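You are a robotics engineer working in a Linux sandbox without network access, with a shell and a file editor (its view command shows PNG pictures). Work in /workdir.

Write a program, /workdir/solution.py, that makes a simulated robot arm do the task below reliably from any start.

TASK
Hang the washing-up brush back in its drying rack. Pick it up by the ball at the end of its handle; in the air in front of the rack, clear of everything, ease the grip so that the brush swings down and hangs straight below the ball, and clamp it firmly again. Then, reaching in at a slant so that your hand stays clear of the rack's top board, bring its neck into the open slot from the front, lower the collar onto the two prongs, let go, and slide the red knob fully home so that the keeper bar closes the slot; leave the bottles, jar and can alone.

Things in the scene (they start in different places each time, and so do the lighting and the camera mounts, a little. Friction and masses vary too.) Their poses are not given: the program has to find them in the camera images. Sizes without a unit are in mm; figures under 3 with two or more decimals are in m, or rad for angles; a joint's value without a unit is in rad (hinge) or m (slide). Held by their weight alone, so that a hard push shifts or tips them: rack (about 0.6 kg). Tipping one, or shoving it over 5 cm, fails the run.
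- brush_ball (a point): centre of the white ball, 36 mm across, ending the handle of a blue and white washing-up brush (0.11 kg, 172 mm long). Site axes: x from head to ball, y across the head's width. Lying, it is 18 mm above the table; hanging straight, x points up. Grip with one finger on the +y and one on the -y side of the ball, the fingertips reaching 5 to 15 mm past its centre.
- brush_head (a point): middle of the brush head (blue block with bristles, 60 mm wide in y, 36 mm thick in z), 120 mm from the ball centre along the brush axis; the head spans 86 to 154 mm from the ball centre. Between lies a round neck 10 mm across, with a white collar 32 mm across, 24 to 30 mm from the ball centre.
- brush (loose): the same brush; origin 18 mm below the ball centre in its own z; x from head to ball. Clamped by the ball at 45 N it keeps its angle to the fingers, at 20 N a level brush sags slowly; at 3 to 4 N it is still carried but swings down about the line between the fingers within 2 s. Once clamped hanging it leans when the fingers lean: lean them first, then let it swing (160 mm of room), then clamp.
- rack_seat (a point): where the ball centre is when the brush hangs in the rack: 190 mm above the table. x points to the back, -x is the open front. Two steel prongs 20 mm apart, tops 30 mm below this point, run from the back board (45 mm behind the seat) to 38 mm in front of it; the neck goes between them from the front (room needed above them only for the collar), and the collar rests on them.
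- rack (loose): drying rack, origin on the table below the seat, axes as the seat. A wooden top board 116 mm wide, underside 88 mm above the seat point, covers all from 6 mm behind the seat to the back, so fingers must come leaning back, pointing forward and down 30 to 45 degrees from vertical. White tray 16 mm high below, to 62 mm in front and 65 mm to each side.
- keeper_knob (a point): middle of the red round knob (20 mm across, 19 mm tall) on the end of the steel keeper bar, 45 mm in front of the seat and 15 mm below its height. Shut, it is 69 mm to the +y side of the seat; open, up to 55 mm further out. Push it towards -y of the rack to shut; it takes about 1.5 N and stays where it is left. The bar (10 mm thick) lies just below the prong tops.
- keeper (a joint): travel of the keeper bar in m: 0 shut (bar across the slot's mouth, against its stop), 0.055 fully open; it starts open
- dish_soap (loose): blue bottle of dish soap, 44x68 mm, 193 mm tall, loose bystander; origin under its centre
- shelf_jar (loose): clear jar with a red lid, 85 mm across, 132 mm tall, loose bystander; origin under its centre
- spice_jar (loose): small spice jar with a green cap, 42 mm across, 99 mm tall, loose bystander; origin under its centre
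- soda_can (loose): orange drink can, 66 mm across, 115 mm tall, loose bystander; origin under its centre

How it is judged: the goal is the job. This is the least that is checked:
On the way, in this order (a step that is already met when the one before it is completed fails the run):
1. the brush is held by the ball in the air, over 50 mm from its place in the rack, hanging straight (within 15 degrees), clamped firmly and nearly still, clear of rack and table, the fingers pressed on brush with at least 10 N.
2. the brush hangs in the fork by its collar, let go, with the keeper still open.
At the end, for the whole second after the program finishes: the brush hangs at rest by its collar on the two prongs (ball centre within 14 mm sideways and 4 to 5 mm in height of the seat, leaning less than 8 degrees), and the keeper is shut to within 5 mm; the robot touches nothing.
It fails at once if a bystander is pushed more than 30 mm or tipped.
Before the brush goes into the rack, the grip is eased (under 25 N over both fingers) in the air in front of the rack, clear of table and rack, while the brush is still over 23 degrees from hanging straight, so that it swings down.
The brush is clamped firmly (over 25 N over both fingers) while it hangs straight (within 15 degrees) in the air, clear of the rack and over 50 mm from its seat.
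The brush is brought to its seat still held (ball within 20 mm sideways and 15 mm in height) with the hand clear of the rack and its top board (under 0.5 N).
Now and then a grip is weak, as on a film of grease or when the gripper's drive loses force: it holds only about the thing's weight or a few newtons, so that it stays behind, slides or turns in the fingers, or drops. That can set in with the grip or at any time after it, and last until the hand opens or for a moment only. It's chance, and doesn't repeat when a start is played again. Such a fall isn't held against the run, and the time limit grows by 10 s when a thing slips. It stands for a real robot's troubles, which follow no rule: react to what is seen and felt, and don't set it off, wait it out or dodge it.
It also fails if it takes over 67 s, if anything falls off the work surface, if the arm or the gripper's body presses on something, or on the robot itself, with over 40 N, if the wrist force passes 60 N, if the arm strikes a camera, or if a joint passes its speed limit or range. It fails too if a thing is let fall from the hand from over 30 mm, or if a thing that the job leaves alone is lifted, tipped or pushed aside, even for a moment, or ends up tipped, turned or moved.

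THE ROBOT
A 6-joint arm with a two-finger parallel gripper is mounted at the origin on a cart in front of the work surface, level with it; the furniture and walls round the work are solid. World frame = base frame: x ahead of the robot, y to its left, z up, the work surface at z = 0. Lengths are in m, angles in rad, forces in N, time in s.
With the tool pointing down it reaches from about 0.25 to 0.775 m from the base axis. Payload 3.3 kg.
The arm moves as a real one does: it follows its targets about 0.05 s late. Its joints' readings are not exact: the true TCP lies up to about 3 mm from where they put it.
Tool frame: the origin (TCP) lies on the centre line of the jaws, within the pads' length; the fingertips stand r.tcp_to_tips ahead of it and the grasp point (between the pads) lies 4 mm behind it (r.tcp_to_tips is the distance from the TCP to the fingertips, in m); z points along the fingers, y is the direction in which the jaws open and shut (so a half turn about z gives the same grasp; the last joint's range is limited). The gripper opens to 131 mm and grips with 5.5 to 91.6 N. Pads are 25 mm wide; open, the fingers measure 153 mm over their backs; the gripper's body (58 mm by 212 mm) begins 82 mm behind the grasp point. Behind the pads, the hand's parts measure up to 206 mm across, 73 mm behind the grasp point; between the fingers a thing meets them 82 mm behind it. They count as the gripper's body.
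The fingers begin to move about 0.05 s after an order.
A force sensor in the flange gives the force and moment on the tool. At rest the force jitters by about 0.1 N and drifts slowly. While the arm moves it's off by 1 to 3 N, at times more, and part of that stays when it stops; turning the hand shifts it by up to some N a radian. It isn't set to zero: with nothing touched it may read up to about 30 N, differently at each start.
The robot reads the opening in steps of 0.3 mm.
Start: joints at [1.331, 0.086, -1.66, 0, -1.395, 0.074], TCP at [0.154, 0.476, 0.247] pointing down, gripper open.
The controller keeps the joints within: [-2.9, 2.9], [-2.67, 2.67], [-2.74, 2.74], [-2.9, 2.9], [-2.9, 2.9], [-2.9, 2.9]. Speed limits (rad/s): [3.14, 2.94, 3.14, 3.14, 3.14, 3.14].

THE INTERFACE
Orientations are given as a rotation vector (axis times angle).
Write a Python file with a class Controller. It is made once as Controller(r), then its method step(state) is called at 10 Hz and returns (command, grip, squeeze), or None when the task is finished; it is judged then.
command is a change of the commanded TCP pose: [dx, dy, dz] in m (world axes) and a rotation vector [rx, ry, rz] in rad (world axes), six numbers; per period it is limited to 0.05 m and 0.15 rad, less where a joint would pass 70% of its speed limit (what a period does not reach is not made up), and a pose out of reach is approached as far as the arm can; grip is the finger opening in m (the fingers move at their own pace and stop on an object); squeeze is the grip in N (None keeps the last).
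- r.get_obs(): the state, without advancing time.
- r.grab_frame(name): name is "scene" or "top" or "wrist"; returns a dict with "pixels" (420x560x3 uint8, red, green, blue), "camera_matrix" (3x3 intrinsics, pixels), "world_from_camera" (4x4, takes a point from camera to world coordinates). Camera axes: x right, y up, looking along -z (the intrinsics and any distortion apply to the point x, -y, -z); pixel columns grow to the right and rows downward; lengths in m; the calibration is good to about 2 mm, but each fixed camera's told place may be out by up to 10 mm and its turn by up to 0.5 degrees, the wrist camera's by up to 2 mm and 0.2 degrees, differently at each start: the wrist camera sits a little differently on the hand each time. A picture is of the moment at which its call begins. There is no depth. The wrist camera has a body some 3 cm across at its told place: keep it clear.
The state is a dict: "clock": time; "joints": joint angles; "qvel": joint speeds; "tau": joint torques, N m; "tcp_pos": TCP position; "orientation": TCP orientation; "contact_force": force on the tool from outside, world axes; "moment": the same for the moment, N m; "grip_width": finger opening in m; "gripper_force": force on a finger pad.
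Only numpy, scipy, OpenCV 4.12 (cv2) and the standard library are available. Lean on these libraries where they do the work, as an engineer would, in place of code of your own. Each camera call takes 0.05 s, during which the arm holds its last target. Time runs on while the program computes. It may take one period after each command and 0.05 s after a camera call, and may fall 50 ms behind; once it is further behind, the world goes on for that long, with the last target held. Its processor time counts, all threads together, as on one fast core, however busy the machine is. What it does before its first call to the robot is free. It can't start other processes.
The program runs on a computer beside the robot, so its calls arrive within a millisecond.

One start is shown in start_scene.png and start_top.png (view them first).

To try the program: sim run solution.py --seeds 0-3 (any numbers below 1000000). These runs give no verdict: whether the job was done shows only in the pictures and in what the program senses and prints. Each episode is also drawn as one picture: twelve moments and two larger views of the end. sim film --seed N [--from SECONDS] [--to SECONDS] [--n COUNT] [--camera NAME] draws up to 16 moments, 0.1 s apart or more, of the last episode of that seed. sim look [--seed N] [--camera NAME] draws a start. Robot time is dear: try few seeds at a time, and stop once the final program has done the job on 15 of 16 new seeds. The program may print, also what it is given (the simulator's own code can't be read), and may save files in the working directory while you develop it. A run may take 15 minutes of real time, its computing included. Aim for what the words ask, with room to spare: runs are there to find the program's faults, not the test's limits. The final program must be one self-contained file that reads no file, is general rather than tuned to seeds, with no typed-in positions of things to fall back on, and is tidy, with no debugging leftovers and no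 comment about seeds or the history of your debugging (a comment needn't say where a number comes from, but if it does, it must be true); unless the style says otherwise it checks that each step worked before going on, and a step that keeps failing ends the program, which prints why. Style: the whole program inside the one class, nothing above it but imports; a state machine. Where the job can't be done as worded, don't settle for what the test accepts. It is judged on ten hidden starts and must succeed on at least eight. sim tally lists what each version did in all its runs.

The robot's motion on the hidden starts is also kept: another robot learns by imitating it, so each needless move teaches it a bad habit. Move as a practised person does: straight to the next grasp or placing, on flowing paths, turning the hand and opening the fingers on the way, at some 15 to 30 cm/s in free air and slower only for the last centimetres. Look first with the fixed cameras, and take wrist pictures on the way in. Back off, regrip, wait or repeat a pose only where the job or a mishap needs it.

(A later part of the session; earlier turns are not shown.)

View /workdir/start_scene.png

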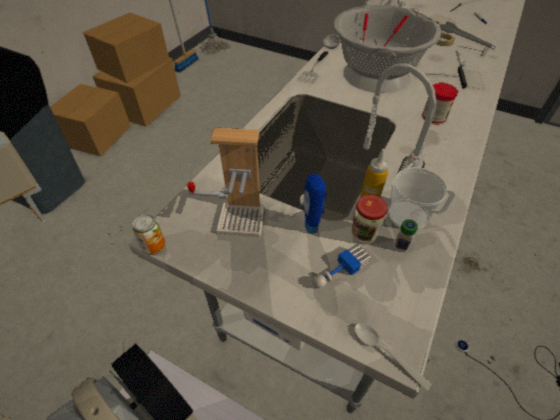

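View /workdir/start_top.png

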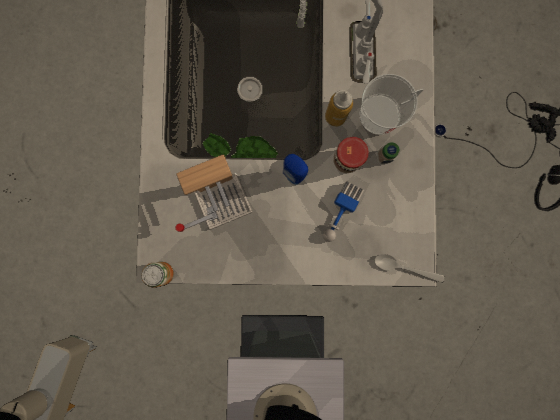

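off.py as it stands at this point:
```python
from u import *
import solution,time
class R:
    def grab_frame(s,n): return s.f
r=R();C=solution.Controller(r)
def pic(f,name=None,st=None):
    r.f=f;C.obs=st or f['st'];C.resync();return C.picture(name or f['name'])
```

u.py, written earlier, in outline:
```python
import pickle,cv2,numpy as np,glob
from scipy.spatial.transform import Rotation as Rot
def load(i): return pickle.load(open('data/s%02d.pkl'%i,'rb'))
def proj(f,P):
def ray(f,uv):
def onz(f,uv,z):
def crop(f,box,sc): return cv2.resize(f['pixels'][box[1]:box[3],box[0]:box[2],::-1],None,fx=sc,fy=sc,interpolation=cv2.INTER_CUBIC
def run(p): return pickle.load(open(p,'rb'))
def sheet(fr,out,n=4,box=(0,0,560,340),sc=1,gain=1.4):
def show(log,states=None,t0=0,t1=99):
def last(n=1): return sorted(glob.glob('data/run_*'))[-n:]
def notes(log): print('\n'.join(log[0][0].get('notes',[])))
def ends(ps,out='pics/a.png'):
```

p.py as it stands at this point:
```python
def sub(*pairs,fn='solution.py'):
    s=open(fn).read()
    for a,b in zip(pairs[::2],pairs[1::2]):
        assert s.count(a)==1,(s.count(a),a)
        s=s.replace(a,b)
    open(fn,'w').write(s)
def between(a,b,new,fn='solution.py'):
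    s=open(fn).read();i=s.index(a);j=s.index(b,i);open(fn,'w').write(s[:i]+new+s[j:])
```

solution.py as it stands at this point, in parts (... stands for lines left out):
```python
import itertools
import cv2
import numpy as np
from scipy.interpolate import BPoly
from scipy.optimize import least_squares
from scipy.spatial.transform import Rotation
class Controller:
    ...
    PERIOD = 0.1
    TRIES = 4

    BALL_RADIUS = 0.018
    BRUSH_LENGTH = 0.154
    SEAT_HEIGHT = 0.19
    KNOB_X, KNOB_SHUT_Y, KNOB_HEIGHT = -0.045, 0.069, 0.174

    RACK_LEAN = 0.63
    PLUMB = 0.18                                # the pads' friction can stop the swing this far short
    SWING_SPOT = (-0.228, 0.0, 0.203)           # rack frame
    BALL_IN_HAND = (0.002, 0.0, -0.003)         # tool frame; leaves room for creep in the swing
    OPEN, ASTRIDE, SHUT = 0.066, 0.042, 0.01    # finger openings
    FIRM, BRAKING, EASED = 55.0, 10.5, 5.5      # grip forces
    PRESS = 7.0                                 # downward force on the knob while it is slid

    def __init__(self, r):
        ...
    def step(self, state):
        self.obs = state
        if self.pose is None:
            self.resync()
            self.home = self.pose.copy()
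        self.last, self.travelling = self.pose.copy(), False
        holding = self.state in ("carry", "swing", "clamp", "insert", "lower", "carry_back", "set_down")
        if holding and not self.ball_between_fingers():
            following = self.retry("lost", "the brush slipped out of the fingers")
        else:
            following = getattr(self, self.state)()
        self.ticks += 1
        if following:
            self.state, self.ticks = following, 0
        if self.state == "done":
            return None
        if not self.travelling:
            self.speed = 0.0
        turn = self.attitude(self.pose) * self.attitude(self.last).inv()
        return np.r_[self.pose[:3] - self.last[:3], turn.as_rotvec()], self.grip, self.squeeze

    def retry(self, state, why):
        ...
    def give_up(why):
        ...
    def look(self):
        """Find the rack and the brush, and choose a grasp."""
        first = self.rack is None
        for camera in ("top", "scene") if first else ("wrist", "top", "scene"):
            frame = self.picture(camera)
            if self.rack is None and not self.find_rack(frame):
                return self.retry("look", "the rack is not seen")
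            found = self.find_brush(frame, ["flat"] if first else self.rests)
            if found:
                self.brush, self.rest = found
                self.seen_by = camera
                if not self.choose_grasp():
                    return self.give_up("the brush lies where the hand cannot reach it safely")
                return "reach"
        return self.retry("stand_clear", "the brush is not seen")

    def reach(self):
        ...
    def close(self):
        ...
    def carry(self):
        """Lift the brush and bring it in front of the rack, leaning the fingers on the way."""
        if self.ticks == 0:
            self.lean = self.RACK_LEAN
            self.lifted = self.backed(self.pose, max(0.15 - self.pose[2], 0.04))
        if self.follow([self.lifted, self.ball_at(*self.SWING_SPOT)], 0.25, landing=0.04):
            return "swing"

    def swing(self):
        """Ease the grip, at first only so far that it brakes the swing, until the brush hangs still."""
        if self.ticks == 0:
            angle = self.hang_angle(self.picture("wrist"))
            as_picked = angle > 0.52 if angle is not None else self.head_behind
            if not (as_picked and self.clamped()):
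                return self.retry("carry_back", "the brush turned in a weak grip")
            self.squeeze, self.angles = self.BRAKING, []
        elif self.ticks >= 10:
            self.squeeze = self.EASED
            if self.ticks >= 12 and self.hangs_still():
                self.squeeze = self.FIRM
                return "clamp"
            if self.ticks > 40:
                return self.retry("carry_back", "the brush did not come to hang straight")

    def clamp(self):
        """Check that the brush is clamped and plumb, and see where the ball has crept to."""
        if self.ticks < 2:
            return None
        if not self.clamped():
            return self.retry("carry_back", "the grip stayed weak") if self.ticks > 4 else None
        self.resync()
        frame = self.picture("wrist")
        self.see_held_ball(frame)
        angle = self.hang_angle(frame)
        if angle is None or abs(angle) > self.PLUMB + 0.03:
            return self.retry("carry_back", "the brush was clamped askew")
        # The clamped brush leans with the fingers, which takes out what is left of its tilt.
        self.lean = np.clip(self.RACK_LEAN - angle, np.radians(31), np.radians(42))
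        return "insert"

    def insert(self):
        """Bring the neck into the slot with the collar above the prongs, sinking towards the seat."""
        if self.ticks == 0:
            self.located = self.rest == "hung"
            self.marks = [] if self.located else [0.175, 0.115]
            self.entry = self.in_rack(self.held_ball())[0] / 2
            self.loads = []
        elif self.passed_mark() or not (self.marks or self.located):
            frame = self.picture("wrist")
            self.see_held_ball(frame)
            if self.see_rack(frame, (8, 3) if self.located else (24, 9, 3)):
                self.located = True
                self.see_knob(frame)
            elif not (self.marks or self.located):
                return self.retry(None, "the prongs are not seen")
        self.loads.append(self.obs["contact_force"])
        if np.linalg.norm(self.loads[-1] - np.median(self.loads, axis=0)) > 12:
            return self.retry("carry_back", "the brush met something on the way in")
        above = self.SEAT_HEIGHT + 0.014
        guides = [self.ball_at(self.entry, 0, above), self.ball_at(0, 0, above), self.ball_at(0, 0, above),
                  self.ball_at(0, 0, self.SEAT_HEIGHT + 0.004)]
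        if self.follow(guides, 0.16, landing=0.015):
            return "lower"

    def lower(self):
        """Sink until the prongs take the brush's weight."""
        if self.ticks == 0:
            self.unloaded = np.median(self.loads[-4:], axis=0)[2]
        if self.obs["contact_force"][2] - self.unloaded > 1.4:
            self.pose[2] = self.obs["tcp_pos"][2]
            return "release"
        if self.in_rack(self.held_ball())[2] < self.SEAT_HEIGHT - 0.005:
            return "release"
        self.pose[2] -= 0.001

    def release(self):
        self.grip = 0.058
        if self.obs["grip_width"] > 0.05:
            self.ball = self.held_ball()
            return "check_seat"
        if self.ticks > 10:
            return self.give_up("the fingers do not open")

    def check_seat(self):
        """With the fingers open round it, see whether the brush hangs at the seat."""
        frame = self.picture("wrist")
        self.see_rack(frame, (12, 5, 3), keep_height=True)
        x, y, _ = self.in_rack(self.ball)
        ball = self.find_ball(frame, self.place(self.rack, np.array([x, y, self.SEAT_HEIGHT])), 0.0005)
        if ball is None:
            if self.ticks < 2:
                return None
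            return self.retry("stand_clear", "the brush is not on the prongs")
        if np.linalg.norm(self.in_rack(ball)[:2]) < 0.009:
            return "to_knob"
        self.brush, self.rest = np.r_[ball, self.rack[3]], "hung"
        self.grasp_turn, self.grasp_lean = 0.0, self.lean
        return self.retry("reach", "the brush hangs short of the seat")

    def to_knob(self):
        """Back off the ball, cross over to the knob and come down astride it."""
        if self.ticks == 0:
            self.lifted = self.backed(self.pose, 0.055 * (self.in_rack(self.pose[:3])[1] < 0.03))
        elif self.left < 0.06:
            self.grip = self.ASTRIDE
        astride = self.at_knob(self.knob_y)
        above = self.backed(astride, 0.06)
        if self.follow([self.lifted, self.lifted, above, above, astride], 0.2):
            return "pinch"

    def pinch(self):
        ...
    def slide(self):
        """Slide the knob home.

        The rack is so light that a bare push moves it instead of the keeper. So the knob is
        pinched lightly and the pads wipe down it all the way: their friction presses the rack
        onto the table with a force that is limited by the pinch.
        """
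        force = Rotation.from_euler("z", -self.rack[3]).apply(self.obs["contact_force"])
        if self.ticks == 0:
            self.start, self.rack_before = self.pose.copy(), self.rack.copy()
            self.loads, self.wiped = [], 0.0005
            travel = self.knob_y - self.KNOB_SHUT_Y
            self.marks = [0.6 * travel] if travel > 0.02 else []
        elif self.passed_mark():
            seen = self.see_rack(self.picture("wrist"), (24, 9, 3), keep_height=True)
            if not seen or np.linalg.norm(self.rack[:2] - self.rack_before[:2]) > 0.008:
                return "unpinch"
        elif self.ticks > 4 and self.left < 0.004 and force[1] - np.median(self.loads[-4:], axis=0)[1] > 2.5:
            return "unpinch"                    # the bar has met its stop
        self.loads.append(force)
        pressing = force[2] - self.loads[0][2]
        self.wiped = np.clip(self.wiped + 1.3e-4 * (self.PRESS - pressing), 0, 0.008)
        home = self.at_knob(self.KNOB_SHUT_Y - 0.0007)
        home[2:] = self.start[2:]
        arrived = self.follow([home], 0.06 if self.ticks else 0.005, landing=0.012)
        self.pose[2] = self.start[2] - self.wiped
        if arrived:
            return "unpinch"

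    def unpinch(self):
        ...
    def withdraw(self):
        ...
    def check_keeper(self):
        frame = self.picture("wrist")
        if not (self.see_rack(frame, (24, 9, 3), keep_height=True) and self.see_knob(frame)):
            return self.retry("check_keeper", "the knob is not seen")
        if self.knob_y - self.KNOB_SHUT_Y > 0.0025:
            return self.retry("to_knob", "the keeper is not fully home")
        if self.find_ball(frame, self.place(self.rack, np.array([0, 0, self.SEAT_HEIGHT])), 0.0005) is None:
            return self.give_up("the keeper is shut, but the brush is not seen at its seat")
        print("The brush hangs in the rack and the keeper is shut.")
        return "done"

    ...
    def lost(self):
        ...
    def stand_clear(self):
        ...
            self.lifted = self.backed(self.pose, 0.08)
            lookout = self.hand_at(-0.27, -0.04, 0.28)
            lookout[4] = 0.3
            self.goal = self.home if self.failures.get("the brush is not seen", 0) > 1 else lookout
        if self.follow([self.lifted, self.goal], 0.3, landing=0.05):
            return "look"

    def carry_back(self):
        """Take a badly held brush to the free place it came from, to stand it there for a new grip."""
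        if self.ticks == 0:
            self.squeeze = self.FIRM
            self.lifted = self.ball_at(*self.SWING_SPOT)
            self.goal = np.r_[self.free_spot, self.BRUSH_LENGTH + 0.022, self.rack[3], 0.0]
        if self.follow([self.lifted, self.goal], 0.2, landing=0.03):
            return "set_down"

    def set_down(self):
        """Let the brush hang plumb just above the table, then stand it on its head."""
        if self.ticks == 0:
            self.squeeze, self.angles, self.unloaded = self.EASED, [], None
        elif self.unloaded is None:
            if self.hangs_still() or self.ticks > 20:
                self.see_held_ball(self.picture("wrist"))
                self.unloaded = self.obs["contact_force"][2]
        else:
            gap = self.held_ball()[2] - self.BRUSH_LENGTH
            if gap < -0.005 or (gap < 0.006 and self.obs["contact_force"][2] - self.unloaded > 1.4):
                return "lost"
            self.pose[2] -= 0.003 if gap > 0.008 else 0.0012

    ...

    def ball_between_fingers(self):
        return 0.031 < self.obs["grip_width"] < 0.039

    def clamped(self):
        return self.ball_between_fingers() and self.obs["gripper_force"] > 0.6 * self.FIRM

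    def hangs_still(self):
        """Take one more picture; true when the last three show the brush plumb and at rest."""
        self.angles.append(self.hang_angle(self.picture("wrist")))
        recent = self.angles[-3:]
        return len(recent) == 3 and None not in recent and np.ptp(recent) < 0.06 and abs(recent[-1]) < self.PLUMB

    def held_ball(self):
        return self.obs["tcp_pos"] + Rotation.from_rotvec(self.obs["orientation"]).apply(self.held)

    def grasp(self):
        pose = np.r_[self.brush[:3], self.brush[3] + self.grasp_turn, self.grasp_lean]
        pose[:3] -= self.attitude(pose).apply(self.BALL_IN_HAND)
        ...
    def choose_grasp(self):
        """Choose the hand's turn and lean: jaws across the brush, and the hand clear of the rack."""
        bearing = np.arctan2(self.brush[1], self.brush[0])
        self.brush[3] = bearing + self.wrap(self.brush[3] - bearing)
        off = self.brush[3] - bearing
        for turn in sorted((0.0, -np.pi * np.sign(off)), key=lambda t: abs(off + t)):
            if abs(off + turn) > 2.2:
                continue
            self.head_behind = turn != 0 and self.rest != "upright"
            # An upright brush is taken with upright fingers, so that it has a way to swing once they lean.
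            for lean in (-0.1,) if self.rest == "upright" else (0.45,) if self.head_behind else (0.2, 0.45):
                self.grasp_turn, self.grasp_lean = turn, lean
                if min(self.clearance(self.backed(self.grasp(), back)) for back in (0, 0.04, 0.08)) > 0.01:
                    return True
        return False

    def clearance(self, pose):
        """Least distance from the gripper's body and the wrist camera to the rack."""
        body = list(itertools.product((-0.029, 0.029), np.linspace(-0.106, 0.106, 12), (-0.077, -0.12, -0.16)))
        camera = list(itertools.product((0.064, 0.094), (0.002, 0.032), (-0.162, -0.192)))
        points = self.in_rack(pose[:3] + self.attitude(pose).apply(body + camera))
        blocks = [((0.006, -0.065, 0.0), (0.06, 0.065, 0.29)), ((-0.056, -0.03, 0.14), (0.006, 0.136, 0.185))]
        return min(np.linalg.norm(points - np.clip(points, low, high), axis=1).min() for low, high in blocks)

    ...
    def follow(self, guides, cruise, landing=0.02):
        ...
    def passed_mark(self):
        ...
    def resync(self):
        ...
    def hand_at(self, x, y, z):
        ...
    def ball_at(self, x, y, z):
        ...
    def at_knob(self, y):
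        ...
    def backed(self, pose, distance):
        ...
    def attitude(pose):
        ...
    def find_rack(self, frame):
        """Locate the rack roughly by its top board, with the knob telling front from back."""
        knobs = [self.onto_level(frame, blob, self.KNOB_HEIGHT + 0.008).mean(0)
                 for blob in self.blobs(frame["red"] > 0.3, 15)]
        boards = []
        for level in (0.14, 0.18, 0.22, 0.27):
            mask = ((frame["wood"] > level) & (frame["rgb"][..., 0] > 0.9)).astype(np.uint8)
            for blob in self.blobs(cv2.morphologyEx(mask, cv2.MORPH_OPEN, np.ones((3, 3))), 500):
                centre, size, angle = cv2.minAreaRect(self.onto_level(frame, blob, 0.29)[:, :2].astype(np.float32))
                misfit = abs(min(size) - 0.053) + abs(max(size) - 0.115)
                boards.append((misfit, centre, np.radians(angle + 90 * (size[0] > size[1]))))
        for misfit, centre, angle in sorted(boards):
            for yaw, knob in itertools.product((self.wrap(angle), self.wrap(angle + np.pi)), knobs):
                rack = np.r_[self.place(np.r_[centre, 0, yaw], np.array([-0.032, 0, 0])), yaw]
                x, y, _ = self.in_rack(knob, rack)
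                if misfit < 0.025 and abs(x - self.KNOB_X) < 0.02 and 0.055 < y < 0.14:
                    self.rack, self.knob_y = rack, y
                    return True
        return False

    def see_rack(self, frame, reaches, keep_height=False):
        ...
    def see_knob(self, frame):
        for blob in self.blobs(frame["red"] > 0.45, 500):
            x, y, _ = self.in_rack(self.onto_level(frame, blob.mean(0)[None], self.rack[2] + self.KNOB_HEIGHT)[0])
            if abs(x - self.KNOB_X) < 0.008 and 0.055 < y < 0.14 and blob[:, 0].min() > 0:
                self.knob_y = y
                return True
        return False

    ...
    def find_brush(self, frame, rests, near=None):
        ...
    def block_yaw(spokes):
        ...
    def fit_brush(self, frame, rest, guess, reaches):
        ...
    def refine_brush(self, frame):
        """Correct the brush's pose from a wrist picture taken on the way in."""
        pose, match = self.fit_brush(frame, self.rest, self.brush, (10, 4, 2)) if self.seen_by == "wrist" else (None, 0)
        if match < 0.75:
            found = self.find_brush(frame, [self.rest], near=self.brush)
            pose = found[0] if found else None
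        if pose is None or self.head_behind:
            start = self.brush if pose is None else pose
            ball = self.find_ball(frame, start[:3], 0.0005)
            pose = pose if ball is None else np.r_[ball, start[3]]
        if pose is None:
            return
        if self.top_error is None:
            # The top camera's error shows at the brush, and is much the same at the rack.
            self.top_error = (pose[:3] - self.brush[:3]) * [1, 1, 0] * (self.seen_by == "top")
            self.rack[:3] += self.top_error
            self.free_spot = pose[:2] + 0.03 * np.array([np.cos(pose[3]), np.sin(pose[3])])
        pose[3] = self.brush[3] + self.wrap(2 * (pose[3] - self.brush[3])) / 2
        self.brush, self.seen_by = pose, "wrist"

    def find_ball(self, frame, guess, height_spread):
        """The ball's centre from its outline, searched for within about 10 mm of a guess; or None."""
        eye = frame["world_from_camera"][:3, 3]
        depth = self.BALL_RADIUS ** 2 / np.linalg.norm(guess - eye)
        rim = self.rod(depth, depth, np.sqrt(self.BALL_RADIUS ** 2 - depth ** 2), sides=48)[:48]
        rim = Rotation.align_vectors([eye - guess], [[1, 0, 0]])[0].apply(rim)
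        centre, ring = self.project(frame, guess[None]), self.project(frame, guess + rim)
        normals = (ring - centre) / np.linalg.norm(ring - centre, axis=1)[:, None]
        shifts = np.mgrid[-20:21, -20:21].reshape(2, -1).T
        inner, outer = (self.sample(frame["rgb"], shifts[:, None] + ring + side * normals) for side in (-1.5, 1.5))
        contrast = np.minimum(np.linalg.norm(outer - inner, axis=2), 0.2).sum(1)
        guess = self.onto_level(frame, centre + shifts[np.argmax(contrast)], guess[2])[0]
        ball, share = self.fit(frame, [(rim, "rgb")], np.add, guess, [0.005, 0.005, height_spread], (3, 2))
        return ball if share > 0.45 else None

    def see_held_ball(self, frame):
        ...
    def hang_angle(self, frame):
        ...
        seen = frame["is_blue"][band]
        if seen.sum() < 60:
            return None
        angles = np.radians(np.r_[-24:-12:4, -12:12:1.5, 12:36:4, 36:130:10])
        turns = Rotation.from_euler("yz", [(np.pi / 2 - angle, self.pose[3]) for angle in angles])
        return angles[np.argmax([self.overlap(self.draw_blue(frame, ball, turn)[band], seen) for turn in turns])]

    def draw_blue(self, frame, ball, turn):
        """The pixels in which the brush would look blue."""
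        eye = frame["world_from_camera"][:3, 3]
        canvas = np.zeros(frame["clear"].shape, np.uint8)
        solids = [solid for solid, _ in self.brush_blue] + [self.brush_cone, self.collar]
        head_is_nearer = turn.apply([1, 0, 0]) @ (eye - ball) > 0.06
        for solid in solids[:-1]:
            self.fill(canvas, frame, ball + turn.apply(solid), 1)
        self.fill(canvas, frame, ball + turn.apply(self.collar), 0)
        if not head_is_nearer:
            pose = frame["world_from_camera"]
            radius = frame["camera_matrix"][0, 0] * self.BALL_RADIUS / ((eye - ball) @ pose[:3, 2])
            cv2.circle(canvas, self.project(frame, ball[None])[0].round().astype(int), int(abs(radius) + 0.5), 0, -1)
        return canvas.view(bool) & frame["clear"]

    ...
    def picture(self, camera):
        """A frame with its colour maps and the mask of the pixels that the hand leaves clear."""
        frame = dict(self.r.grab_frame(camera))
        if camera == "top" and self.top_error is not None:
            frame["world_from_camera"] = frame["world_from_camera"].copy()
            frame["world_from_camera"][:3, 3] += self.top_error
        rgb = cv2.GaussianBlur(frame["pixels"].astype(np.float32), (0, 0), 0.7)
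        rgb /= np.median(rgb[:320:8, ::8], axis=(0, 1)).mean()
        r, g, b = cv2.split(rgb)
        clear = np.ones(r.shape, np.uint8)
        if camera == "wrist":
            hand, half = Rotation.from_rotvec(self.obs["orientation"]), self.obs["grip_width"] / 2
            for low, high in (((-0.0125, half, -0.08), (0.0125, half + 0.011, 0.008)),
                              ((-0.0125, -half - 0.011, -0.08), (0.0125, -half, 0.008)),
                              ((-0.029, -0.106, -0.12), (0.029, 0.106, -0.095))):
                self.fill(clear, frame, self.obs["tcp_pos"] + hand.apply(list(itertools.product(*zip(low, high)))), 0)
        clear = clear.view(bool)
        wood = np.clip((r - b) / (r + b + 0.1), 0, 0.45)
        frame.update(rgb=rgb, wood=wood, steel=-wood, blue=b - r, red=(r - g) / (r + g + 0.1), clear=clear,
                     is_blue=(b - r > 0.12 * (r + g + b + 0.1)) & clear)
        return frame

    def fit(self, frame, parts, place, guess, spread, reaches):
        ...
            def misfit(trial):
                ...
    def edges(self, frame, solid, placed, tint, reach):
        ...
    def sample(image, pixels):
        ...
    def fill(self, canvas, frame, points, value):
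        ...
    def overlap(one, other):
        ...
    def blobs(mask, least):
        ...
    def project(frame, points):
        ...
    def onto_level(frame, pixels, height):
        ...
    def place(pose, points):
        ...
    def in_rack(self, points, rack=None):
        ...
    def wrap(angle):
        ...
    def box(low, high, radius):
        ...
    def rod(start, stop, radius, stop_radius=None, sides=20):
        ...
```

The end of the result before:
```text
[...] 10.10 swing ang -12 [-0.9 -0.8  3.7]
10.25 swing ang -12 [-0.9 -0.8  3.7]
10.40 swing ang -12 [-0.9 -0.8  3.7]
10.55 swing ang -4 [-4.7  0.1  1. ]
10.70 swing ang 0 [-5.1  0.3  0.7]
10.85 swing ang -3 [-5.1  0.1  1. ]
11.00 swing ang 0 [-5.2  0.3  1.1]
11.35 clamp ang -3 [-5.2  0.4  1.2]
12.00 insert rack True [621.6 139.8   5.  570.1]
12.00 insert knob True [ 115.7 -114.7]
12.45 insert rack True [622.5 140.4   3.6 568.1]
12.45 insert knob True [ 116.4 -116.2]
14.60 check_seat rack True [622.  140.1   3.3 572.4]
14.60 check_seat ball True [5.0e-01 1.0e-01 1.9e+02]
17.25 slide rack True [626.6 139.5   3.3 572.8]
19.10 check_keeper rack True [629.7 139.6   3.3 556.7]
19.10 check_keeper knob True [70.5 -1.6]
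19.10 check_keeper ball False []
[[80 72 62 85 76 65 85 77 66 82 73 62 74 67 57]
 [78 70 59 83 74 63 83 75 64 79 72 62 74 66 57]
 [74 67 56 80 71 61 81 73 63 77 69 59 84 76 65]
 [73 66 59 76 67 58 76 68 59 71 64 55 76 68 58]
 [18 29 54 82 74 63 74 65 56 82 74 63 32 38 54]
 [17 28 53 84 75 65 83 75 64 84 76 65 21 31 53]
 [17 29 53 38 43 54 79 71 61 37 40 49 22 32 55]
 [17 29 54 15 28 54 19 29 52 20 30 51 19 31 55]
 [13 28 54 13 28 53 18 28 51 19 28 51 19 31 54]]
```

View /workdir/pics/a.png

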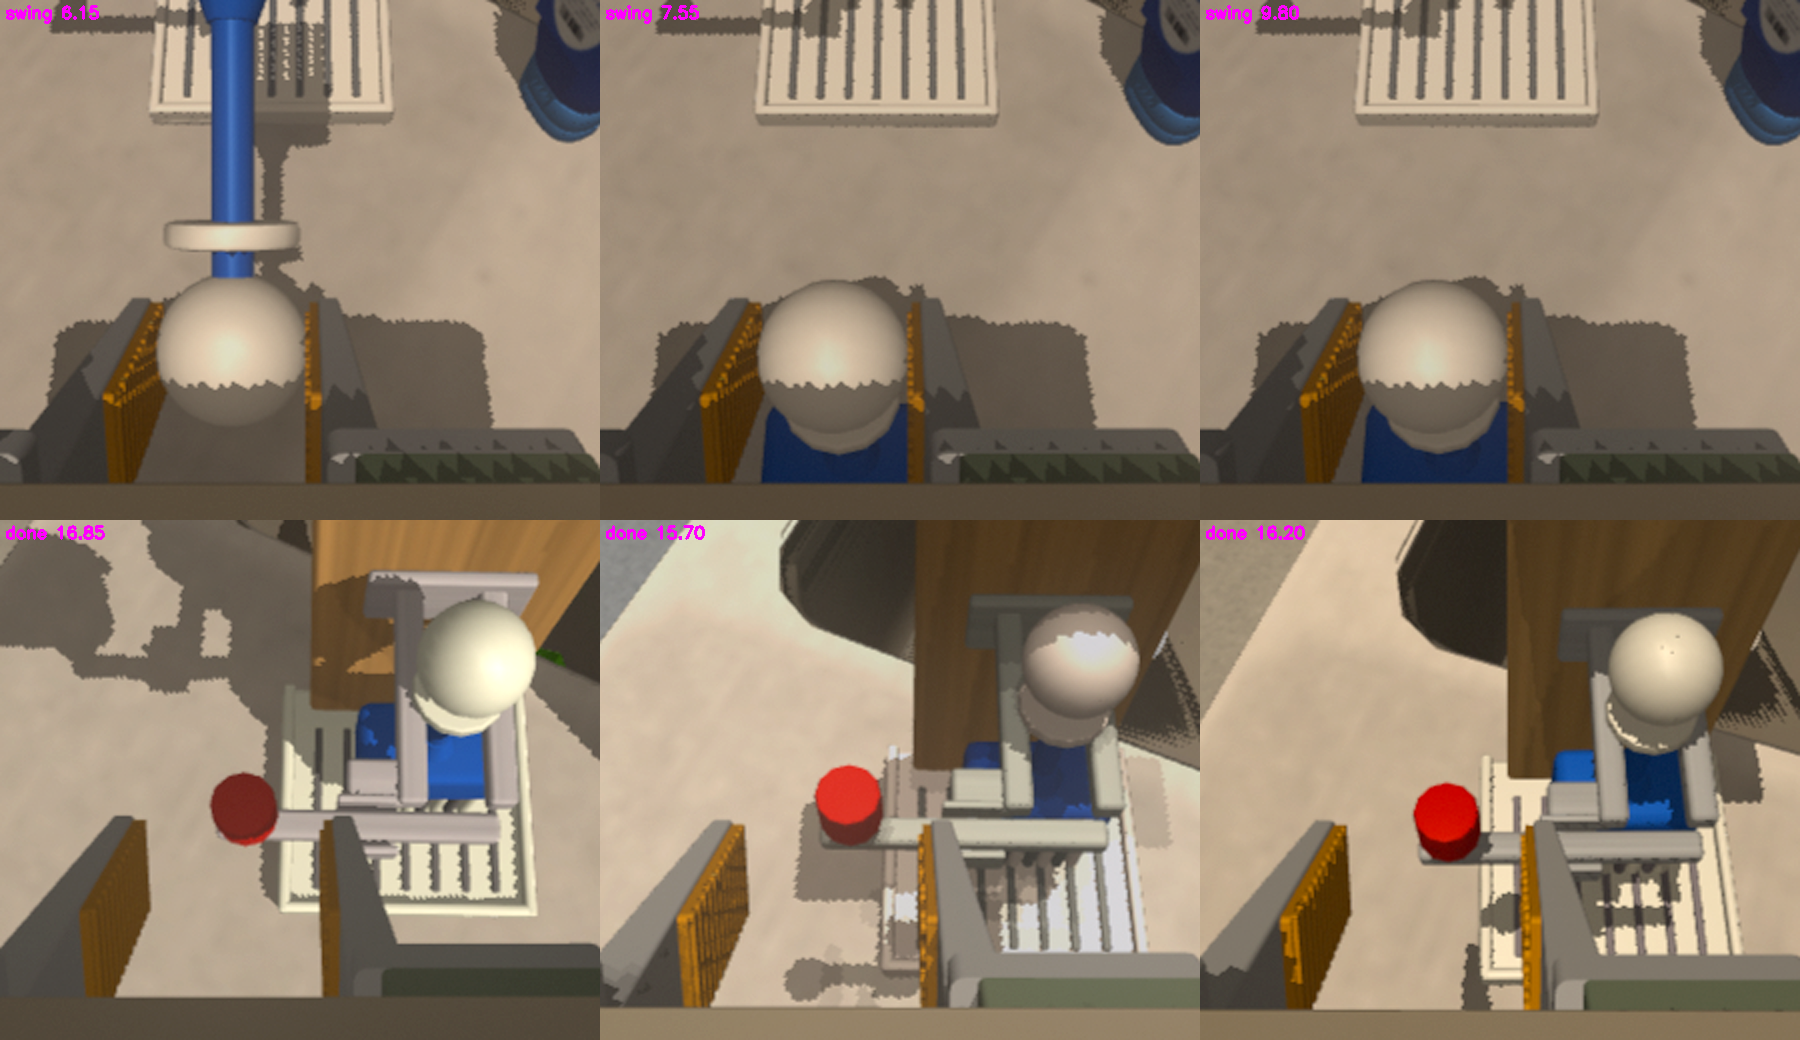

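```bash
cd /workdir; cat > t6.py <<'E'
from off import *
import re
from scipy.optimize import least_squares
def fb(f,guess,zs,span=14):
    eye=f['world_from_camera'][:3,3];best=(-1,None)
    depth=.018**2/np.linalg.norm(guess-eye);rim=C.rod(depth,depth,np.sqrt(.018**2-depth**2),sides=48)[:48]
    rim=Rot.align_vectors([eye-guess],[[1,0,0]])[0].apply(rim)
    c=C.project(f,guess[None]);sh=np.mgrid[-span:span+1,-span:span+1].reshape(2,-1).T
    for dz in zs:
        g=C.onto_level(f,c,guess[2]+dz)[0];ring=C.project(f,g+rim);n=(ring-c)/np.linalg.norm(ring-c,axis=1)[:,None]
        S=[C.sample(f['rgb'],sh[:,None]+ring+s*n) for s in (-3,-1,1)]
        con=np.minimum(np.linalg.norm(S[2]-2*S[1]+S[0] if SEC else S[2]-S[1],axis=2),CL).mean(1)/CL
        if con.max()>best[0]: best=(con.max(),C.onto_level(f,c+sh[con.argmax()],g[2])[0])
    return best
rows=[]
for p in sorted(glob.glob('data/run_*'))[1:]:
    log,fr=run(p);N=log[0][0].get('notes',[]);R=[n for n in N if 'check_seat rack True' in n]
    if not R: continue
    g=lambda n:np.array(n[n.index('[')+1:-1].split(),float)/1000
    rack=g(R[-1]);C.rack=rack;st=[l[0] for l in log if l[1]=='release'][0];true=(rack[2]+.19-st['tcp_pos'][2])*1000
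    F=[f for f in fr if f['state'] in('clamp','insert')][-3:];o=''
    for SEC,CL in ((0,.1),(1,.1)):
        for f in F:
            f=pic(f);C.held=np.array([0,0,-.001]);s,b=fb(f,C.held_ball(),np.arange(-.008,.005,.002));o+=' %5.1f(%.2f)'%((b[2]-C.obs['tcp_pos'][2])*1000-true,s)
        o+=' |'
    for f in F:
        f=pic(f);C.held=np.array([0,0,-.001]);b=C.find_ball(f,C.held_ball(),.002);o+='  none' if b is None else ' %5.1f'%((b[2]-C.obs['tcp_pos'][2])*1000-true)
    print(p[-10:-4],'%5.1f'%true,o)
E
python3 t6.py
```

```text
498954  -7.1   -0.1(1.00)   1.9(1.00)   3.9(1.00) |   1.9(1.00)   5.9(1.00)  -0.1(1.00) |  11.0  none   8.1
841263  -3.8   -3.3(1.00)  -3.3(1.00)  -3.3(1.00) |  -1.3(1.00)  -3.3(1.00)   0.7(1.00) |  -0.1  -0.2  -0.4
479512  -5.2   -2.0(1.00)  -2.0(1.00)  -2.0(1.00) |   8.0(1.00)   8.0(1.00)   8.0(0.99) |   3.6   3.5  -1.0
118246   4.5  -11.7(1.00) -11.7(1.00) -11.7(1.00) |  -1.7(1.00)  -1.7(1.00)  -1.7(1.00) |  -0.4  -0.4  -1.8
759683  -7.3    0.1(1.00)   2.1(1.00)   0.1(0.99) |   0.1(1.00)   0.1(1.00)   6.1(1.00) |   0.9   0.2  none
453301   0.9   -8.1(1.00)  -8.0(1.00)  -8.0(1.00) |   1.9(1.00)   2.0(1.00)   4.0(1.00) |   1.4  -0.2  -0.6
175367   0.3   -7.4(1.00)  -3.4(1.00)  -7.4(1.00) |  -3.4(1.00)  -3.4(1.00)   0.6(1.00) |  -0.6  -0.9  -1.0
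943503 -12.2    5.0(1.00)   5.0(1.00)   4.9(1.00) |  13.0(1.00)  11.0(1.00)  14.9(1.00) |   8.0   7.9  21.6
953603  -1.4   -5.8(1.00)  -3.8(1.00)  -5.8(1.00) |   6.2(1.00)  -3.8(1.00)   0.2(1.00) |  -0.3  -0.5  -1.4
491692   2.7   -1.9(0.99)  -3.8(1.00)  -9.8(1.00) |   0.1(0.99)   0.2(1.00)   2.2(1.00) |  -3.0  -3.6  -4.2
934494  -0.6   -6.6(1.00)  -6.6(1.00)  -6.6(1.00) |  -0.6(1.00)  -4.6(1.00)   3.4(1.00) |  -1.0  -1.0  -4.2
797179   1.5   -8.7(1.00)  -8.7(1.00)  -8.7(1.00) |   1.3(0.99)   3.3(1.00)   3.3(0.99) |   0.5  -0.7  none
914878   2.1   -9.3(1.00)  -9.3(1.00)  -9.3(1.00) |   2.7(1.00)   2.7(1.00)  -7.3(1.00) |  -1.0  -1.1  -1.7
180414  -0.3   -0.9(0.95)  -0.9(0.95)  -2.9(1.00) |   1.1(0.92)   1.1(0.92)  -4.9(1.00) |  -0.8  -1.1  -0.6
732655  -5.6   -1.6(1.00)   2.4(0.99)  -1.7(1.00) |  10.4(0.99)   8.4(0.99)  10.3(1.00) |   6.6   5.4   1.5
```

```bash
cd /workdir; python3 - <<'E'
from u import *
for p in ('7280943503','7533732655'):
    log,fr=run('data/run_%s.pkl'%p);t=[l[0]['clock'] for l in log if l[1]=='lower'][0];show(log,None,t-.6,t+.9);print([(l[2][2]*1000).round(1) for l in log if t-.6<=l[0]['clock']<=t+.9])
E
sed -i 's/con=np.minimum(\(.*\),CL).mean(1)\/CL/con=np.sqrt(np.minimum(\1,CL)).mean(1)/; s/((0,.1),(1,.1))/((0,.6),(1,.6))/; s/np.arange(-.008,.005,.002)/np.arange(-.010,.0065,.0015)/' t6.py; python3 t6.py
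```

```text
10.10 insert  [585.6 136.4 212.4] [ 5.2 -0.1  3.4] [-0.474  0.608  0.066] w 34.5 f 55.0 q 55.0 cpu 0.000
10.20 insert  [592.6 139.5 212.5] [4.4 0.3 2.7] [-0.47   0.623  0.07 ] w 34.5 f 55.0 q 55.0 cpu 0.002
10.30 insert  [598.  142.  212.3] [ 4.7 -0.8  3.6] [-0.478  0.605  0.049] w 34.5 f 55.0 q 55.0 cpu 0.001
10.40 insert  [602.1 143.9 211.5] [4.5 0.1 2.1] [-0.474  0.626  0.062] w 34.5 f 55.0 q 55.0 cpu 0.001
10.50 insert  [605.1 145.1 210.1] [4.3 0.3 4.3] [-0.461  0.61   0.081] w 34.5 f 55.0 q 55.0 cpu 0.000
10.60 insert  [606.7 145.4 208. ] [ 4.3 -0.5  3.7] [-0.484  0.667  0.057] w 34.5 f 55.0 q 55.0 cpu 0.000
10.70 lower   [607.6 145.6 206.7] [ 5.  -0.2  3.7] [-0.489  0.623  0.061] w 34.5 f 55.0 q 55.0 cpu 0.000
10.80 lower   [608.1 146.  206.3] [4.7 0.1 3.9] [-0.478  0.618  0.062] w 34.5 f 55.0 q 55.0 cpu 0.000
10.90 lower   [608.6 146.2 206.2] [4.1 0.7 5.1] [-0.458  0.591  0.068] w 34.5 f 55.0 q 55.0 cpu 0.000
11.00 release [608.5 146.3 205.8] [4.2 0.7 3.7] [-0.442  0.66   0.086] w 34.5 f 55.0 q 55.0 cpu 0.001
11.10 release [608.5 146.2 205.8] [ 4.6 -0.1  4.4] [-0.402  0.479  0.058] w 39.6 f 0.0 q 55.0 cpu 0.000
11.20 release [607.9 146.1 205.3] [5.3 0.8 4.4] [-0.397  0.466  0.085] w 54.9 f 0.0 q 55.0 cpu 0.001
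11.30 check_seat [607.6 146.1 205.2] [5.6 0.4 4.3] [-0.393  0.444  0.089] w 57.7 f 0.0 q 55.0 cpu 0.083
11.45 to_knob [607.5 146.1 206. ] [5.3 0.6 3.8] [-0.383  0.465  0.079] w 58.0 f 0.0 q 55.0 cpu 0.000
11.55 to_knob [605.6 145.8 207. ] [5.6 0.3 4.3] [-0.427  0.488  0.067] w 58.0 f 0.0 q 55.0 cpu 0.000
[np.float64(212.9), np.float64(212.2), np.float64(211.1), np.float64(209.3), np.float64(207.0), np.float64(205.2), np.float64(204.2), np.float64(203.2), np.float64(206.2), np.float64(206.2), np.float64(206.2), np.float64(206.2), np.float64(206.2), np.float64(209.9), np.float64(217.3)]
13.30 insert  [615.1 136.2 209.2] [ 6.7  4.8 -3.3] [-0.535  0.749 -0.168] w 34.2 f 55.0 q 55.0 cpu 0.002
13.40 insert  [619.1 138.8 208.5] [ 5.6  4.8 -4.1] [-0.556  0.721 -0.181] w 34.2 f 55.0 q 55.0 cpu 0.001
13.50 insert  [622.1 140.7 207.3] [ 6.   4.9 -3.6] [-0.548  0.729 -0.151] w 34.2 f 55.0 q 55.0 cpu 0.000
13.60 insert  [623.9 141.5 205.2] [ 6.7  4.7 -3.2] [-0.543  0.724 -0.145] w 34.2 f 55.0 q 55.0 cpu 0.000
13.70 insert  [624.7 141.4 203.3] [ 7.5  4.7 -4. ] [-0.567  0.75  -0.187] w 34.2 f 55.0 q 55.0 cpu 0.000
13.80 lower   [625.3 141.9 202.9] [ 6.4  5.6 -3.9] [-0.558  0.754 -0.175] w 34.2 f 55.0 q 55.0 cpu 0.001
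13.90 lower   [625.6 142.1 203. ] [ 6.5  5.5 -3.5] [-0.553  0.754 -0.168] w 34.2 f 55.0 q 55.0 cpu 0.000
14.00 lower   [626.  142.3 202.6] [ 7.2  5.5 -3.2] [-0.545  0.739 -0.175] w 34.2 f 55.0 q 55.0 cpu 0.000
14.10 lower   [625.5 142.4 200.8] [ 7.2  6.  -4.1] [-0.547  0.741 -0.194] w 34.2 f 55.0 q 55.0 cpu 0.000
14.20 lower   [624.9 142.4 198.9] [ 5.4  5.2 -0.9] [-0.373  0.449 -0.174] w 34.2 f 55.0 q 55.0 cpu 0.000
14.30 release [625.1 142.4 198.9] [ 5.7  6.  -0.1] [-0.326  0.391 -0.169] w 34.2 f 55.0 q 55.0 cpu 0.000
14.40 release [625.1 142.4 198.8] [ 6.7  6.2 -3.5] [-0.479  0.619 -0.199] w 39.3 f 0.0 q 55.0 cpu 0.000
14.50 release [625.1 142.4 198.8] [ 6.5  6.3 -3.4] [-0.501  0.623 -0.176] w 54.9 f 0.0 q 55.0 cpu 0.000
14.60 check_seat [625.1 142.4 198.8] [ 6.2  5.9 -3.5] [-0.49   0.636 -0.18 ] w 57.7 f 0.0 q 55.0 cpu 0.088
[np.float64(208.0), np.float64(206.5), np.float64(204.2), np.float64(202.2), np.float64(201.8), np.float64(200.8), np.float64(199.8), np.float64(198.8), np.float64(197.8), np.float64(198.9), np.float64(198.9), np.float64(198.9), np.float64(198.9), np.float64(198.9)]
498954  -7.1    0.9(0.58)  -0.6(0.58)  -0.6(0.68) |   6.9(0.62)   6.9(0.61)  11.4(0.68) |  11.0  none   8.1
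841263  -3.8    0.7(0.60)   0.7(0.65)   0.7(0.65) |   5.2(0.61)   5.2(0.65)   5.2(0.64) |  -0.1  -0.2  -0.4
479512  -5.2    5.0(0.48)   3.5(0.53)  -1.0(0.57) |  11.0(0.51)  11.0(0.55)   9.5(0.54) |   3.6   3.5  -1.0
118246   4.5   -0.2(0.59)  -0.2(0.60)  -0.2(0.64) |  -1.7(0.56)  -1.7(0.57)  -1.7(0.61) |  -0.4  -0.4  -1.8
759683  -7.3    1.1(0.51)   1.1(0.56)  -1.9(0.57) |   7.1(0.53)   7.1(0.57)  10.1(0.55) |   0.9   0.2  none
453301   0.9    3.4(0.57)  -4.0(0.62)  -1.0(0.63) |   4.9(0.63)   5.0(0.66)   5.0(0.66) |   1.4  -0.2  -0.6
175367   0.3   -0.4(0.61)  -1.9(0.61)  -1.9(0.67) |   4.1(0.62)   4.1(0.61)   4.1(0.66) |  -0.6  -0.9  -1.0
943503 -12.2    7.5(0.48)   7.5(0.51)   2.9(0.58) |  15.0(0.51)  15.0(0.54)  17.9(0.57) |   8.0   7.9  21.6
953603  -1.4   -7.8(0.54)  -0.3(0.58)  -0.3(0.67) |   5.7(0.57)   5.7(0.59)   4.2(0.62) |  -0.3  -0.5  -1.4
491692   2.7   -2.9(0.52)  -2.8(0.53)  -2.8(0.62) |   1.6(0.54)   1.7(0.53)   0.2(0.60) |  -3.0  -3.6  -4.2
934494  -0.6   -1.1(0.58)  -1.1(0.59)  -2.6(0.64) |   4.9(0.59)   4.9(0.60)   6.4(0.64) |  -1.0  -1.0  -4.2
797179   1.5    2.8(0.57)  -6.2(0.54)  -3.2(0.60) |   4.3(0.60)   4.3(0.57)   4.3(0.59) |   0.5  -0.7  none
914878   2.1   -0.8(0.58)   0.7(0.59)  -0.8(0.67) |   3.7(0.58)   3.7(0.60)   3.7(0.64) |  -1.0  -1.1  -1.7
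180414  -0.3   -1.4(0.57)  -1.4(0.59)  -2.9(0.65) |   4.6(0.51)   4.6(0.55)   4.6(0.63) |  -0.8  -1.1  -0.6
732655  -5.6   -3.6(0.49)   0.9(0.51)   2.3(0.59) |   9.9(0.49)  11.4(0.52)   8.3(0.61) |   6.6   5.4   1.5
```

```bash
cd /workdir; python3 - <<'E'
from p import *
between('    def swing(','    def release(','''    def swing(self):
        """Ease the grip, at first only so far that it brakes the swing, until the brush hangs still."""
        if self.ticks == 0:
            angle = self.hang_angle(self.picture("wrist"))
            as_picked = self.head_behind if angle is None else angle > np.radians(30)
            if not (as_picked and self.clamped()):
                return self.retry("carry_back", "the brush turned in a weak grip")
            self.squeeze, self.glimpses = self.BRAKING, []
        elif self.ticks >= 9:
            self.squeeze = self.EASED
            if self.ticks >= 11 and self.hangs_still():
                self.squeeze = self.FIRM
                return "clamp"
            if self.ticks > 35:
                return self.retry("carry_back", "the brush did not come to rest")

    def clamp(self):
        """Check that the brush is clamped and plumb, and see where the ball has crept to."""
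        if self.ticks < 2:
            return None
        if not self.clamped():
            return self.retry("carry_back", "the grip stayed weak") if self.ticks > 4 else None
        self.resync()
        frame = self.picture("wrist")
        self.see_held_ball(frame)
        angle = self.hang_angle(frame)
        if angle is not None:
            # Friction stops the swing some degrees off plumb; leaning the clamped brush takes that out.
            self.lean = np.clip(self.pose[4] - angle, *self.LEAN_RANGE)
            if abs(angle) > np.radians(10) and abs(self.lean - self.pose[4]) > 0.04:
                return "straighten"
            if abs(angle) < np.radians(13):
                return "insert"
        return self.retry("carry_back", "the brush does not hang straight")

    def straighten(self):
        if self.follow([self.ball_at(*self.SWING_SPOT)], 0.15, landing=0.06):
            return "clamp"

    def insert(self):
        """Bring the neck into the slot with the collar above the prongs, sinking towards the seat."""
        if self.ticks == 0:
            self.located = self.rest == "hung"
            self.marks = [] if self.located else [0.175, 0.115]
            self.entry = self.in_rack(self.held_ball())[0] / 2
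            self.loads, self.moments = [], []
        elif self.passed_mark() or not (self.marks or self.located):
            frame = self.picture("wrist")
            self.see_held_ball(frame)
            if self.see_rack(frame, (8, 3) if self.located else (24, 9, 3)):
                self.located = True
                self.see_knob(frame)
            elif not (self.marks or self.located):
                return self.retry(None, "the prongs are not seen")
        elif self.ticks > 8 and self.left < 0.006 and self.collar_touches():
            return "release"
        self.loads.append(self.obs["contact_force"])
        self.moments.append(self.obs["moment"])
        if np.linalg.norm(self.loads[-1] - np.median(self.loads, axis=0)) > 12:
            return self.retry("carry_back", "the brush met something on the way in")
        above = self.SEAT_HEIGHT + 0.015
        guides = [self.ball_at(self.entry, 0, above), self.ball_at(0, 0, above), self.ball_at(0, 0, above),
                  self.ball_at(0, 0, self.SEAT_HEIGHT + 0.003)]
        if self.follow(guides, 0.16, landing=0.015):
            return "lower"

    def lower(self):
        """Sink until the prongs take the brush's weight."""
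        if self.collar_touches() or self.in_rack(self.held_ball())[2] < self.SEAT_HEIGHT - 0.008:
            return "release"
        self.pose[2] -= 0.0012

''')
between('    def hangs_still(','    def held_ball','''    def collar_touches(self):
        """A push from below on the leaning hand shows far more clearly in the moment than in the force."""
        change = self.obs["moment"] - np.median(self.moments[-5:], axis=0)
        return Rotation.from_euler("z", -self.rack[3]).apply(change)[1] < -0.17

    def hangs_still(self):
        """Take one more picture; true when the held brush looks the same in the last three."""
        self.glimpses.append(self.blue_by_hand(self.picture("wrist"))[0])
        recent = self.glimpses[-3:]
        return len(recent) == 3 and all(np.count_nonzero(glimpse ^ recent[0]) < 300 for glimpse in recent)

''')
between('    def find_ball(','    def draw_blue','''    def find_ball(self, frame, guess, heights=(0.0,)):
        """The ball's centre from its outline, or None.

        It is searched for some 8 mm round the line of sight to the guess, at the given heights above it.
        """
        eye = frame["world_from_camera"][:3, 3]
        depth = self.BALL_RADIUS ** 2 / np.linalg.norm(guess - eye)
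        rim = self.rod(depth, depth, np.sqrt(self.BALL_RADIUS ** 2 - depth ** 2), sides=48)[:48]
        rim = Rotation.align_vectors([eye - guess], [[1, 0, 0]])[0].apply(rim)
        centre = self.project(frame, guess[None])
        shifts = np.mgrid[-16:17, -16:17].reshape(2, -1).T
        candidates = []
        for height in guess[2] + np.array(heights):
            ring = self.project(frame, self.onto_level(frame, centre, height) + rim)
            normals = (ring - centre) / np.linalg.norm(ring - centre, axis=1)[:, None]
            inner, outer = (self.sample(frame["rgb"], shifts[:, None] + ring + side * normals) for side in (-1, 1))
            contrast = np.sqrt(np.minimum(np.linalg.norm(outer - inner, axis=2), 0.6)).sum(1)
            candidates.append((contrast.max(), *self.onto_level(frame, centre + shifts[contrast.argmax()], height)[0]))
        ball, share = self.fit(frame, [(rim, "rgb")], np.add, np.array(max(candidates)[1:]), [0.005, 0.005, 0.001], (2, 2))
        return ball if share > 0.35 else None

    def see_held_ball(self, frame):
        hand = Rotation.from_rotvec(self.obs["orientation"])
        ball = self.find_ball(frame, self.obs["tcp_pos"] + hand.apply(self.BALL_IN_HAND), np.arange(-0.011, 0.002, 0.003))
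        if ball is not None:
            held = hand.inv().apply(ball - self.obs["tcp_pos"])
            if abs(held[1]) < 0.004 and np.linalg.norm(held) < 0.012:
                self.held = held

    def blue_by_hand(self, frame):
        """The blue pixels in the band of a wrist picture in which a held brush swings, and that band."""
        column = int(self.project(frame, self.obs["tcp_pos"][None])[0, 0] / 10) * 10
        band = np.s_[:, column - 50:column + 90]
        return frame["is_blue"][band], band

    def hang_angle(self, frame):
        """How far the held brush is swung forward from plumb; None when the hand hides it."""
        seen, band = self.blue_by_hand(frame)
        if seen.sum() < 60:
            return None
        angles = np.radians(np.r_[-27:15:1.5, 16:40:4, 40:140:10])
        turns = Rotation.from_euler("yz", [(np.pi / 2 - angle, self.pose[3]) for angle in angles])
        matches = [self.overlap(self.draw_blue(frame, self.held_ball(), turn)[band], seen) for turn in turns]
        return angles[np.argmax(matches)] if max(matches) > 0.25 else None

''')
sub('''        column = int(self.project(frame, self.obs["tcp_pos"][None])[0, 0] / 10) * 10
        band = np.s_[:, column - 50:column + 90]
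        return frame["is_blue"][band], band
''','''        columns = np.arange(frame["clear"].shape[1])
        band = abs(columns - self.project(frame, self.obs["tcp_pos"][None])[0, 0] - 10) < 70
        return frame["is_blue"] & band, band
''','self.held_ball(), turn)[band], seen)','self.held_ball(), turn) & band, seen)',
'''    PLUMB = 0.18                                # the pads' friction can stop the swing this far short
''','''    LEAN_RANGE = (np.radians(31), np.radians(43))
''',
'self.SEAT_HEIGHT])), 0.0005)\n        if ball is None','self.SEAT_HEIGHT])))\n        if ball is None','self.SEAT_HEIGHT])), 0.0005) is None','self.SEAT_HEIGHT]))) is None','self.find_ball(frame, start[:3], 0.0005)','self.find_ball(frame, start[:3])',
'red=(r - g) / (r + g + 0.1)','red=(r - g - abs(g - b)) / (r + g + 0.1)','frame["red"] > 0.45, 500','frame["red"] > 0.2, 500','frame["red"] > 0.3, 15','frame["red"] > 0.2, 15',
'''        self.grip = 0.058
''','''        self.grip = 0.058
        if self.ticks == 0:
            self.pose[2] = self.obs["tcp_pos"][2]
''',
'''            self.lifted = self.backed(self.pose, 0.055''','''            self.lean = self.RACK_LEAN
            self.lifted = self.backed(self.pose, 0.055''',
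'self.squeeze, self.angles, self.unloaded = self.EASED, [], None','self.squeeze, self.glimpses, self.unloaded = self.EASED, [], None',
'self.unloaded > 1.4):','self.unloaded > 2.0):','"carry", "swing", "clamp", "insert"','"carry", "swing", "clamp", "straighten", "insert"',
'''        home = self.at_knob(self.KNOB_SHUT_Y - 0.0007)
        home[2:] = self.start[2:]
        arrived = self.follow([home], 0.06 if self.ticks else 0.005, landing=0.012)
        self.pose[2] = self.start[2] - self.wiped
''','''        home = self.at_knob(self.KNOB_SHUT_Y - 0.0007)
        home[2:] = self.start[2:]
        waiting = self.ticks < 4 and pressing < 0.5 * self.PRESS and self.speed == 0
        arrived = self.follow([home], 0 if waiting else min(0.07, self.speed + 0.025), landing=0.015)
        # The wrist gives way forwards under the load, so the wipe is aimed a little backwards.
        self.pose[:3] -= Rotation.from_euler("z", self.rack[3]).apply([0.6 * self.wiped, 0, self.wiped])
''','self.loads, self.wiped = [], 0.0005','self.loads, self.wiped = [], 0.0')
# pulling the brush out from under the prongs
sub('''                if not self.choose_grasp():
                    return self.give_up("the brush lies where the hand cannot reach it safely")
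                return "reach"
''','''                if self.choose_grasp():
                    return "reach"
                if self.choose_head_grasp():
                    return self.retry("reach_head", "the ball lies too near the rack")
                return self.give_up("the brush lies where the hand cannot reach it safely")
''','''    def carry_back(self):''','''    def reach_head(self):
        """Come down astride the head of a brush whose ball is out of reach."""
        if self.ticks == 0:
            self.grip, self.squeeze = 0.1, self.FIRM
        if self.follow([self.backed(self.goal, 0.14), self.backed(self.goal, 0.1), self.goal], 0.25):
            return "take_head"

    def take_head(self):
        self.grip = self.SHUT
        if self.obs["gripper_force"] > 0.6 * self.FIRM and self.obs["grip_width"] > 0.03:
            return "pull_out"
        if self.ticks > 8:
            return self.retry("lost", "the fingers missed the brush's head")

    def pull_out(self):
        """Draw the brush away from the rack, low over the table, and lay it at the place it came from."""
        if self.ticks == 0:
            self.start = self.pose.copy()
        lift = np.array([0, 0, 0.018, 0, 0])
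        back = np.r_[self.place(np.r_[0, 0, 0, self.rack[3]], np.array([-0.12, 0, 0])), 0, 0]
        goal = np.r_[self.free_spot - [0.06, 0], self.start[2] + 0.002, 0, self.start[4]]
        if self.follow([self.start + lift, self.start + back + lift, goal + lift, goal], 0.2):
            return "drop_head"

    def drop_head(self):
        self.grip = 0.1
        if self.obs["grip_width"] > 0.09 or self.ticks > 10:
            return "stand_clear"

    def carry_back(self):''',
'''    def clearance(self''','''    def choose_head_grasp(self):
        """Choose a grasp across the head of a brush that lies with its ball towards the rack."""
        yaw = self.rack[3] + self.wrap(self.brush[3] + np.pi - self.rack[3])
        head = self.place(self.brush, np.array([0.104, 0, 0.003]))
        for lean in (0.2, 0.35, 0.5):
            self.goal = np.r_[head, yaw, lean]
            if self.rest != "upright" and abs(yaw - self.rack[3]) < 1.2 and self.has_room(self.goal):
                return True
        return False

    def has_room(self, grasp):
        return min(self.clearance(self.backed(grasp, back)) for back in (0, 0.04, 0.08)) > 0.01

    def clearance(self''','if min(self.clearance(self.backed(self.grasp(), back)) for back in (0, 0.04, 0.08)) > 0.01:','if self.has_room(self.grasp()):')
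E
cat > t7.py <<'E'
from off import *
for i in range(20):
    d=load(i);C.rack=None;print(C.find_rack(pic(d['top'],'top',d['state'])),round(C.knob_y,3),end='; ')
print()
for p in sorted(glob.glob('data/run_*'))[1:]:
    log,fr=run(p);N=log[0][0].get('notes',[]);R=[n for n in N if 'check_keeper rack True' in n]
    if not R: continue
    g=lambda n:np.array(n[n.index('[')+1:-1].split(),float)/1000
    C.rack=g(R[-1]);f=pic(fr[-1]);k=C.see_knob(f);b=C.find_ball(f,C.place(C.rack,np.array([0,0,.19])))
    o=[]
    for f in [f for f in fr if f['state'] in('clamp','insert')][-3:]:
        t=time.process_time();f=pic(f);C.held=np.array(C.BALL_IN_HAND);C.see_held_ball(f);o.append((C.held*1000).round(0))
        if f['state']=='clamp': a=C.hang_angle(f);o.append(a and round(np.degrees(a),1));o.append(round(time.process_time()-t,3))
    f=pic([f for f in fr if f['state']=='swing'][0]);C.held=np.array(C.BALL_IN_HAND)
    print(p[-10:-4],k,round(C.knob_y,4),b if b is None else (C.in_rack(b)*1000).round(1),*o,np.degrees(C.hang_angle(f)))
E
python3 t7.py
```

```text
True 0.118; True 0.111; True 0.116; True 0.107; True 0.106; True 0.114; True 0.121; True 0.11; True 0.118; True 0.119; True 0.115; True 0.108; True 0.111; True 0.107; True 0.116; True 0.116; True 0.108; True 0.114; True 0.121; True 0.111; 
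740405 True 0.0706 [  1.7   0.7 189.1] [-4. -1.  6.] -6.0 0.091 [-4. -1.  6.] [-2.  0. -0.] 110.0
233648 True 0.0755 [  3.    0.1 190.5] [-3.  0.  1.] 3.0 0.095 [-4.  0.  1.] [-4.  0.  1.] 110.0
251671 True 0.0706 [  3.2   0.1 190.1] [-3.  0.  1.] 3.0 0.092 [-4.  0.  2.] [-4.  0.  1.] 110.0
498954 True 0.0698 [  3.6   0.  188.8] [-6. -1.  5.] 4.5 0.092 [-6. -1.  5.] [-6. -1.  5.] 110.0
479512 True 0.0712 [  0.8  -1.1 189.6] [-2.  0.  0.] 6.0 0.092 [-2.  0.  1.] [-5. -0.  5.] 110.0
759683 True 0.0693 [  0.6  -0.8 189.4] [-6.  0.  4.] 4.5 0.095 [-6.  0.  5.] [ 2.  0. -3.] 119.99999999999999
453301 True 0.0694 [  2.8  -0.1 187.5] [-3. -2.  5.] -3.0 0.101 [-3. -2.  4.] [-2. -0. -0.] 110.0
175367 True 0.0693 [  0.7  -0.4 189.6] [-1. -2.  0.] 6.0 0.086 [-1. -2.  0.] [-1. -2.  0.] 119.99999999999999
943503 True 0.0697 [  0.   -2.1 187.3] [-2. -1.  4.] -9.0 0.095 [-2. -1.  4.] [-4. -2.  7.] 119.99999999999999
953603 True 0.0693 [  0.7  -0.1 189.8] [-7. -0.  7.] 3.0 0.07 [-3.  1.  0.] [-3.  1.  1.] 110.0
491692 True 0.0701 [  3.4   0.3 189.1] [-2. -3.  1.] 7.5 0.099 [-2. -3.  0.] [-2. -3. -0.] 119.99999999999999
934494 True 0.0693 [  0.2  -1.6 189.6] [-2. -1.  1.] 6.0 0.098 [-2. -1.  1.] [-3. -1.  3.] 110.0
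797179 True 0.0697 [  1.2   0.4 189.2] [-0.  0. -4.] -7.5 0.101 [-3. -1.  3.] [-2. -1.  2.] 119.99999999999999
914878 True 0.0696 [  4.9  -0.5 186.6] [-1. -1. -3.] 3.0 0.085 [-1. -1. -2.] [-2. -2. -1.] 119.99999999999999
180414 True 0.0694 [ -0.   -0.4 190. ] [-1. -1.  1.] 4.5 0.105 [-1. -1.  1.] [-1. -1.  1.] 110.0
732655 True 0.0703 [ -0.1   0.6 189.3] [-7. -0.  6.] -4.5 0.096 [-5.  0.  3.] [-5.  0.  2.] 119.99999999999999
```

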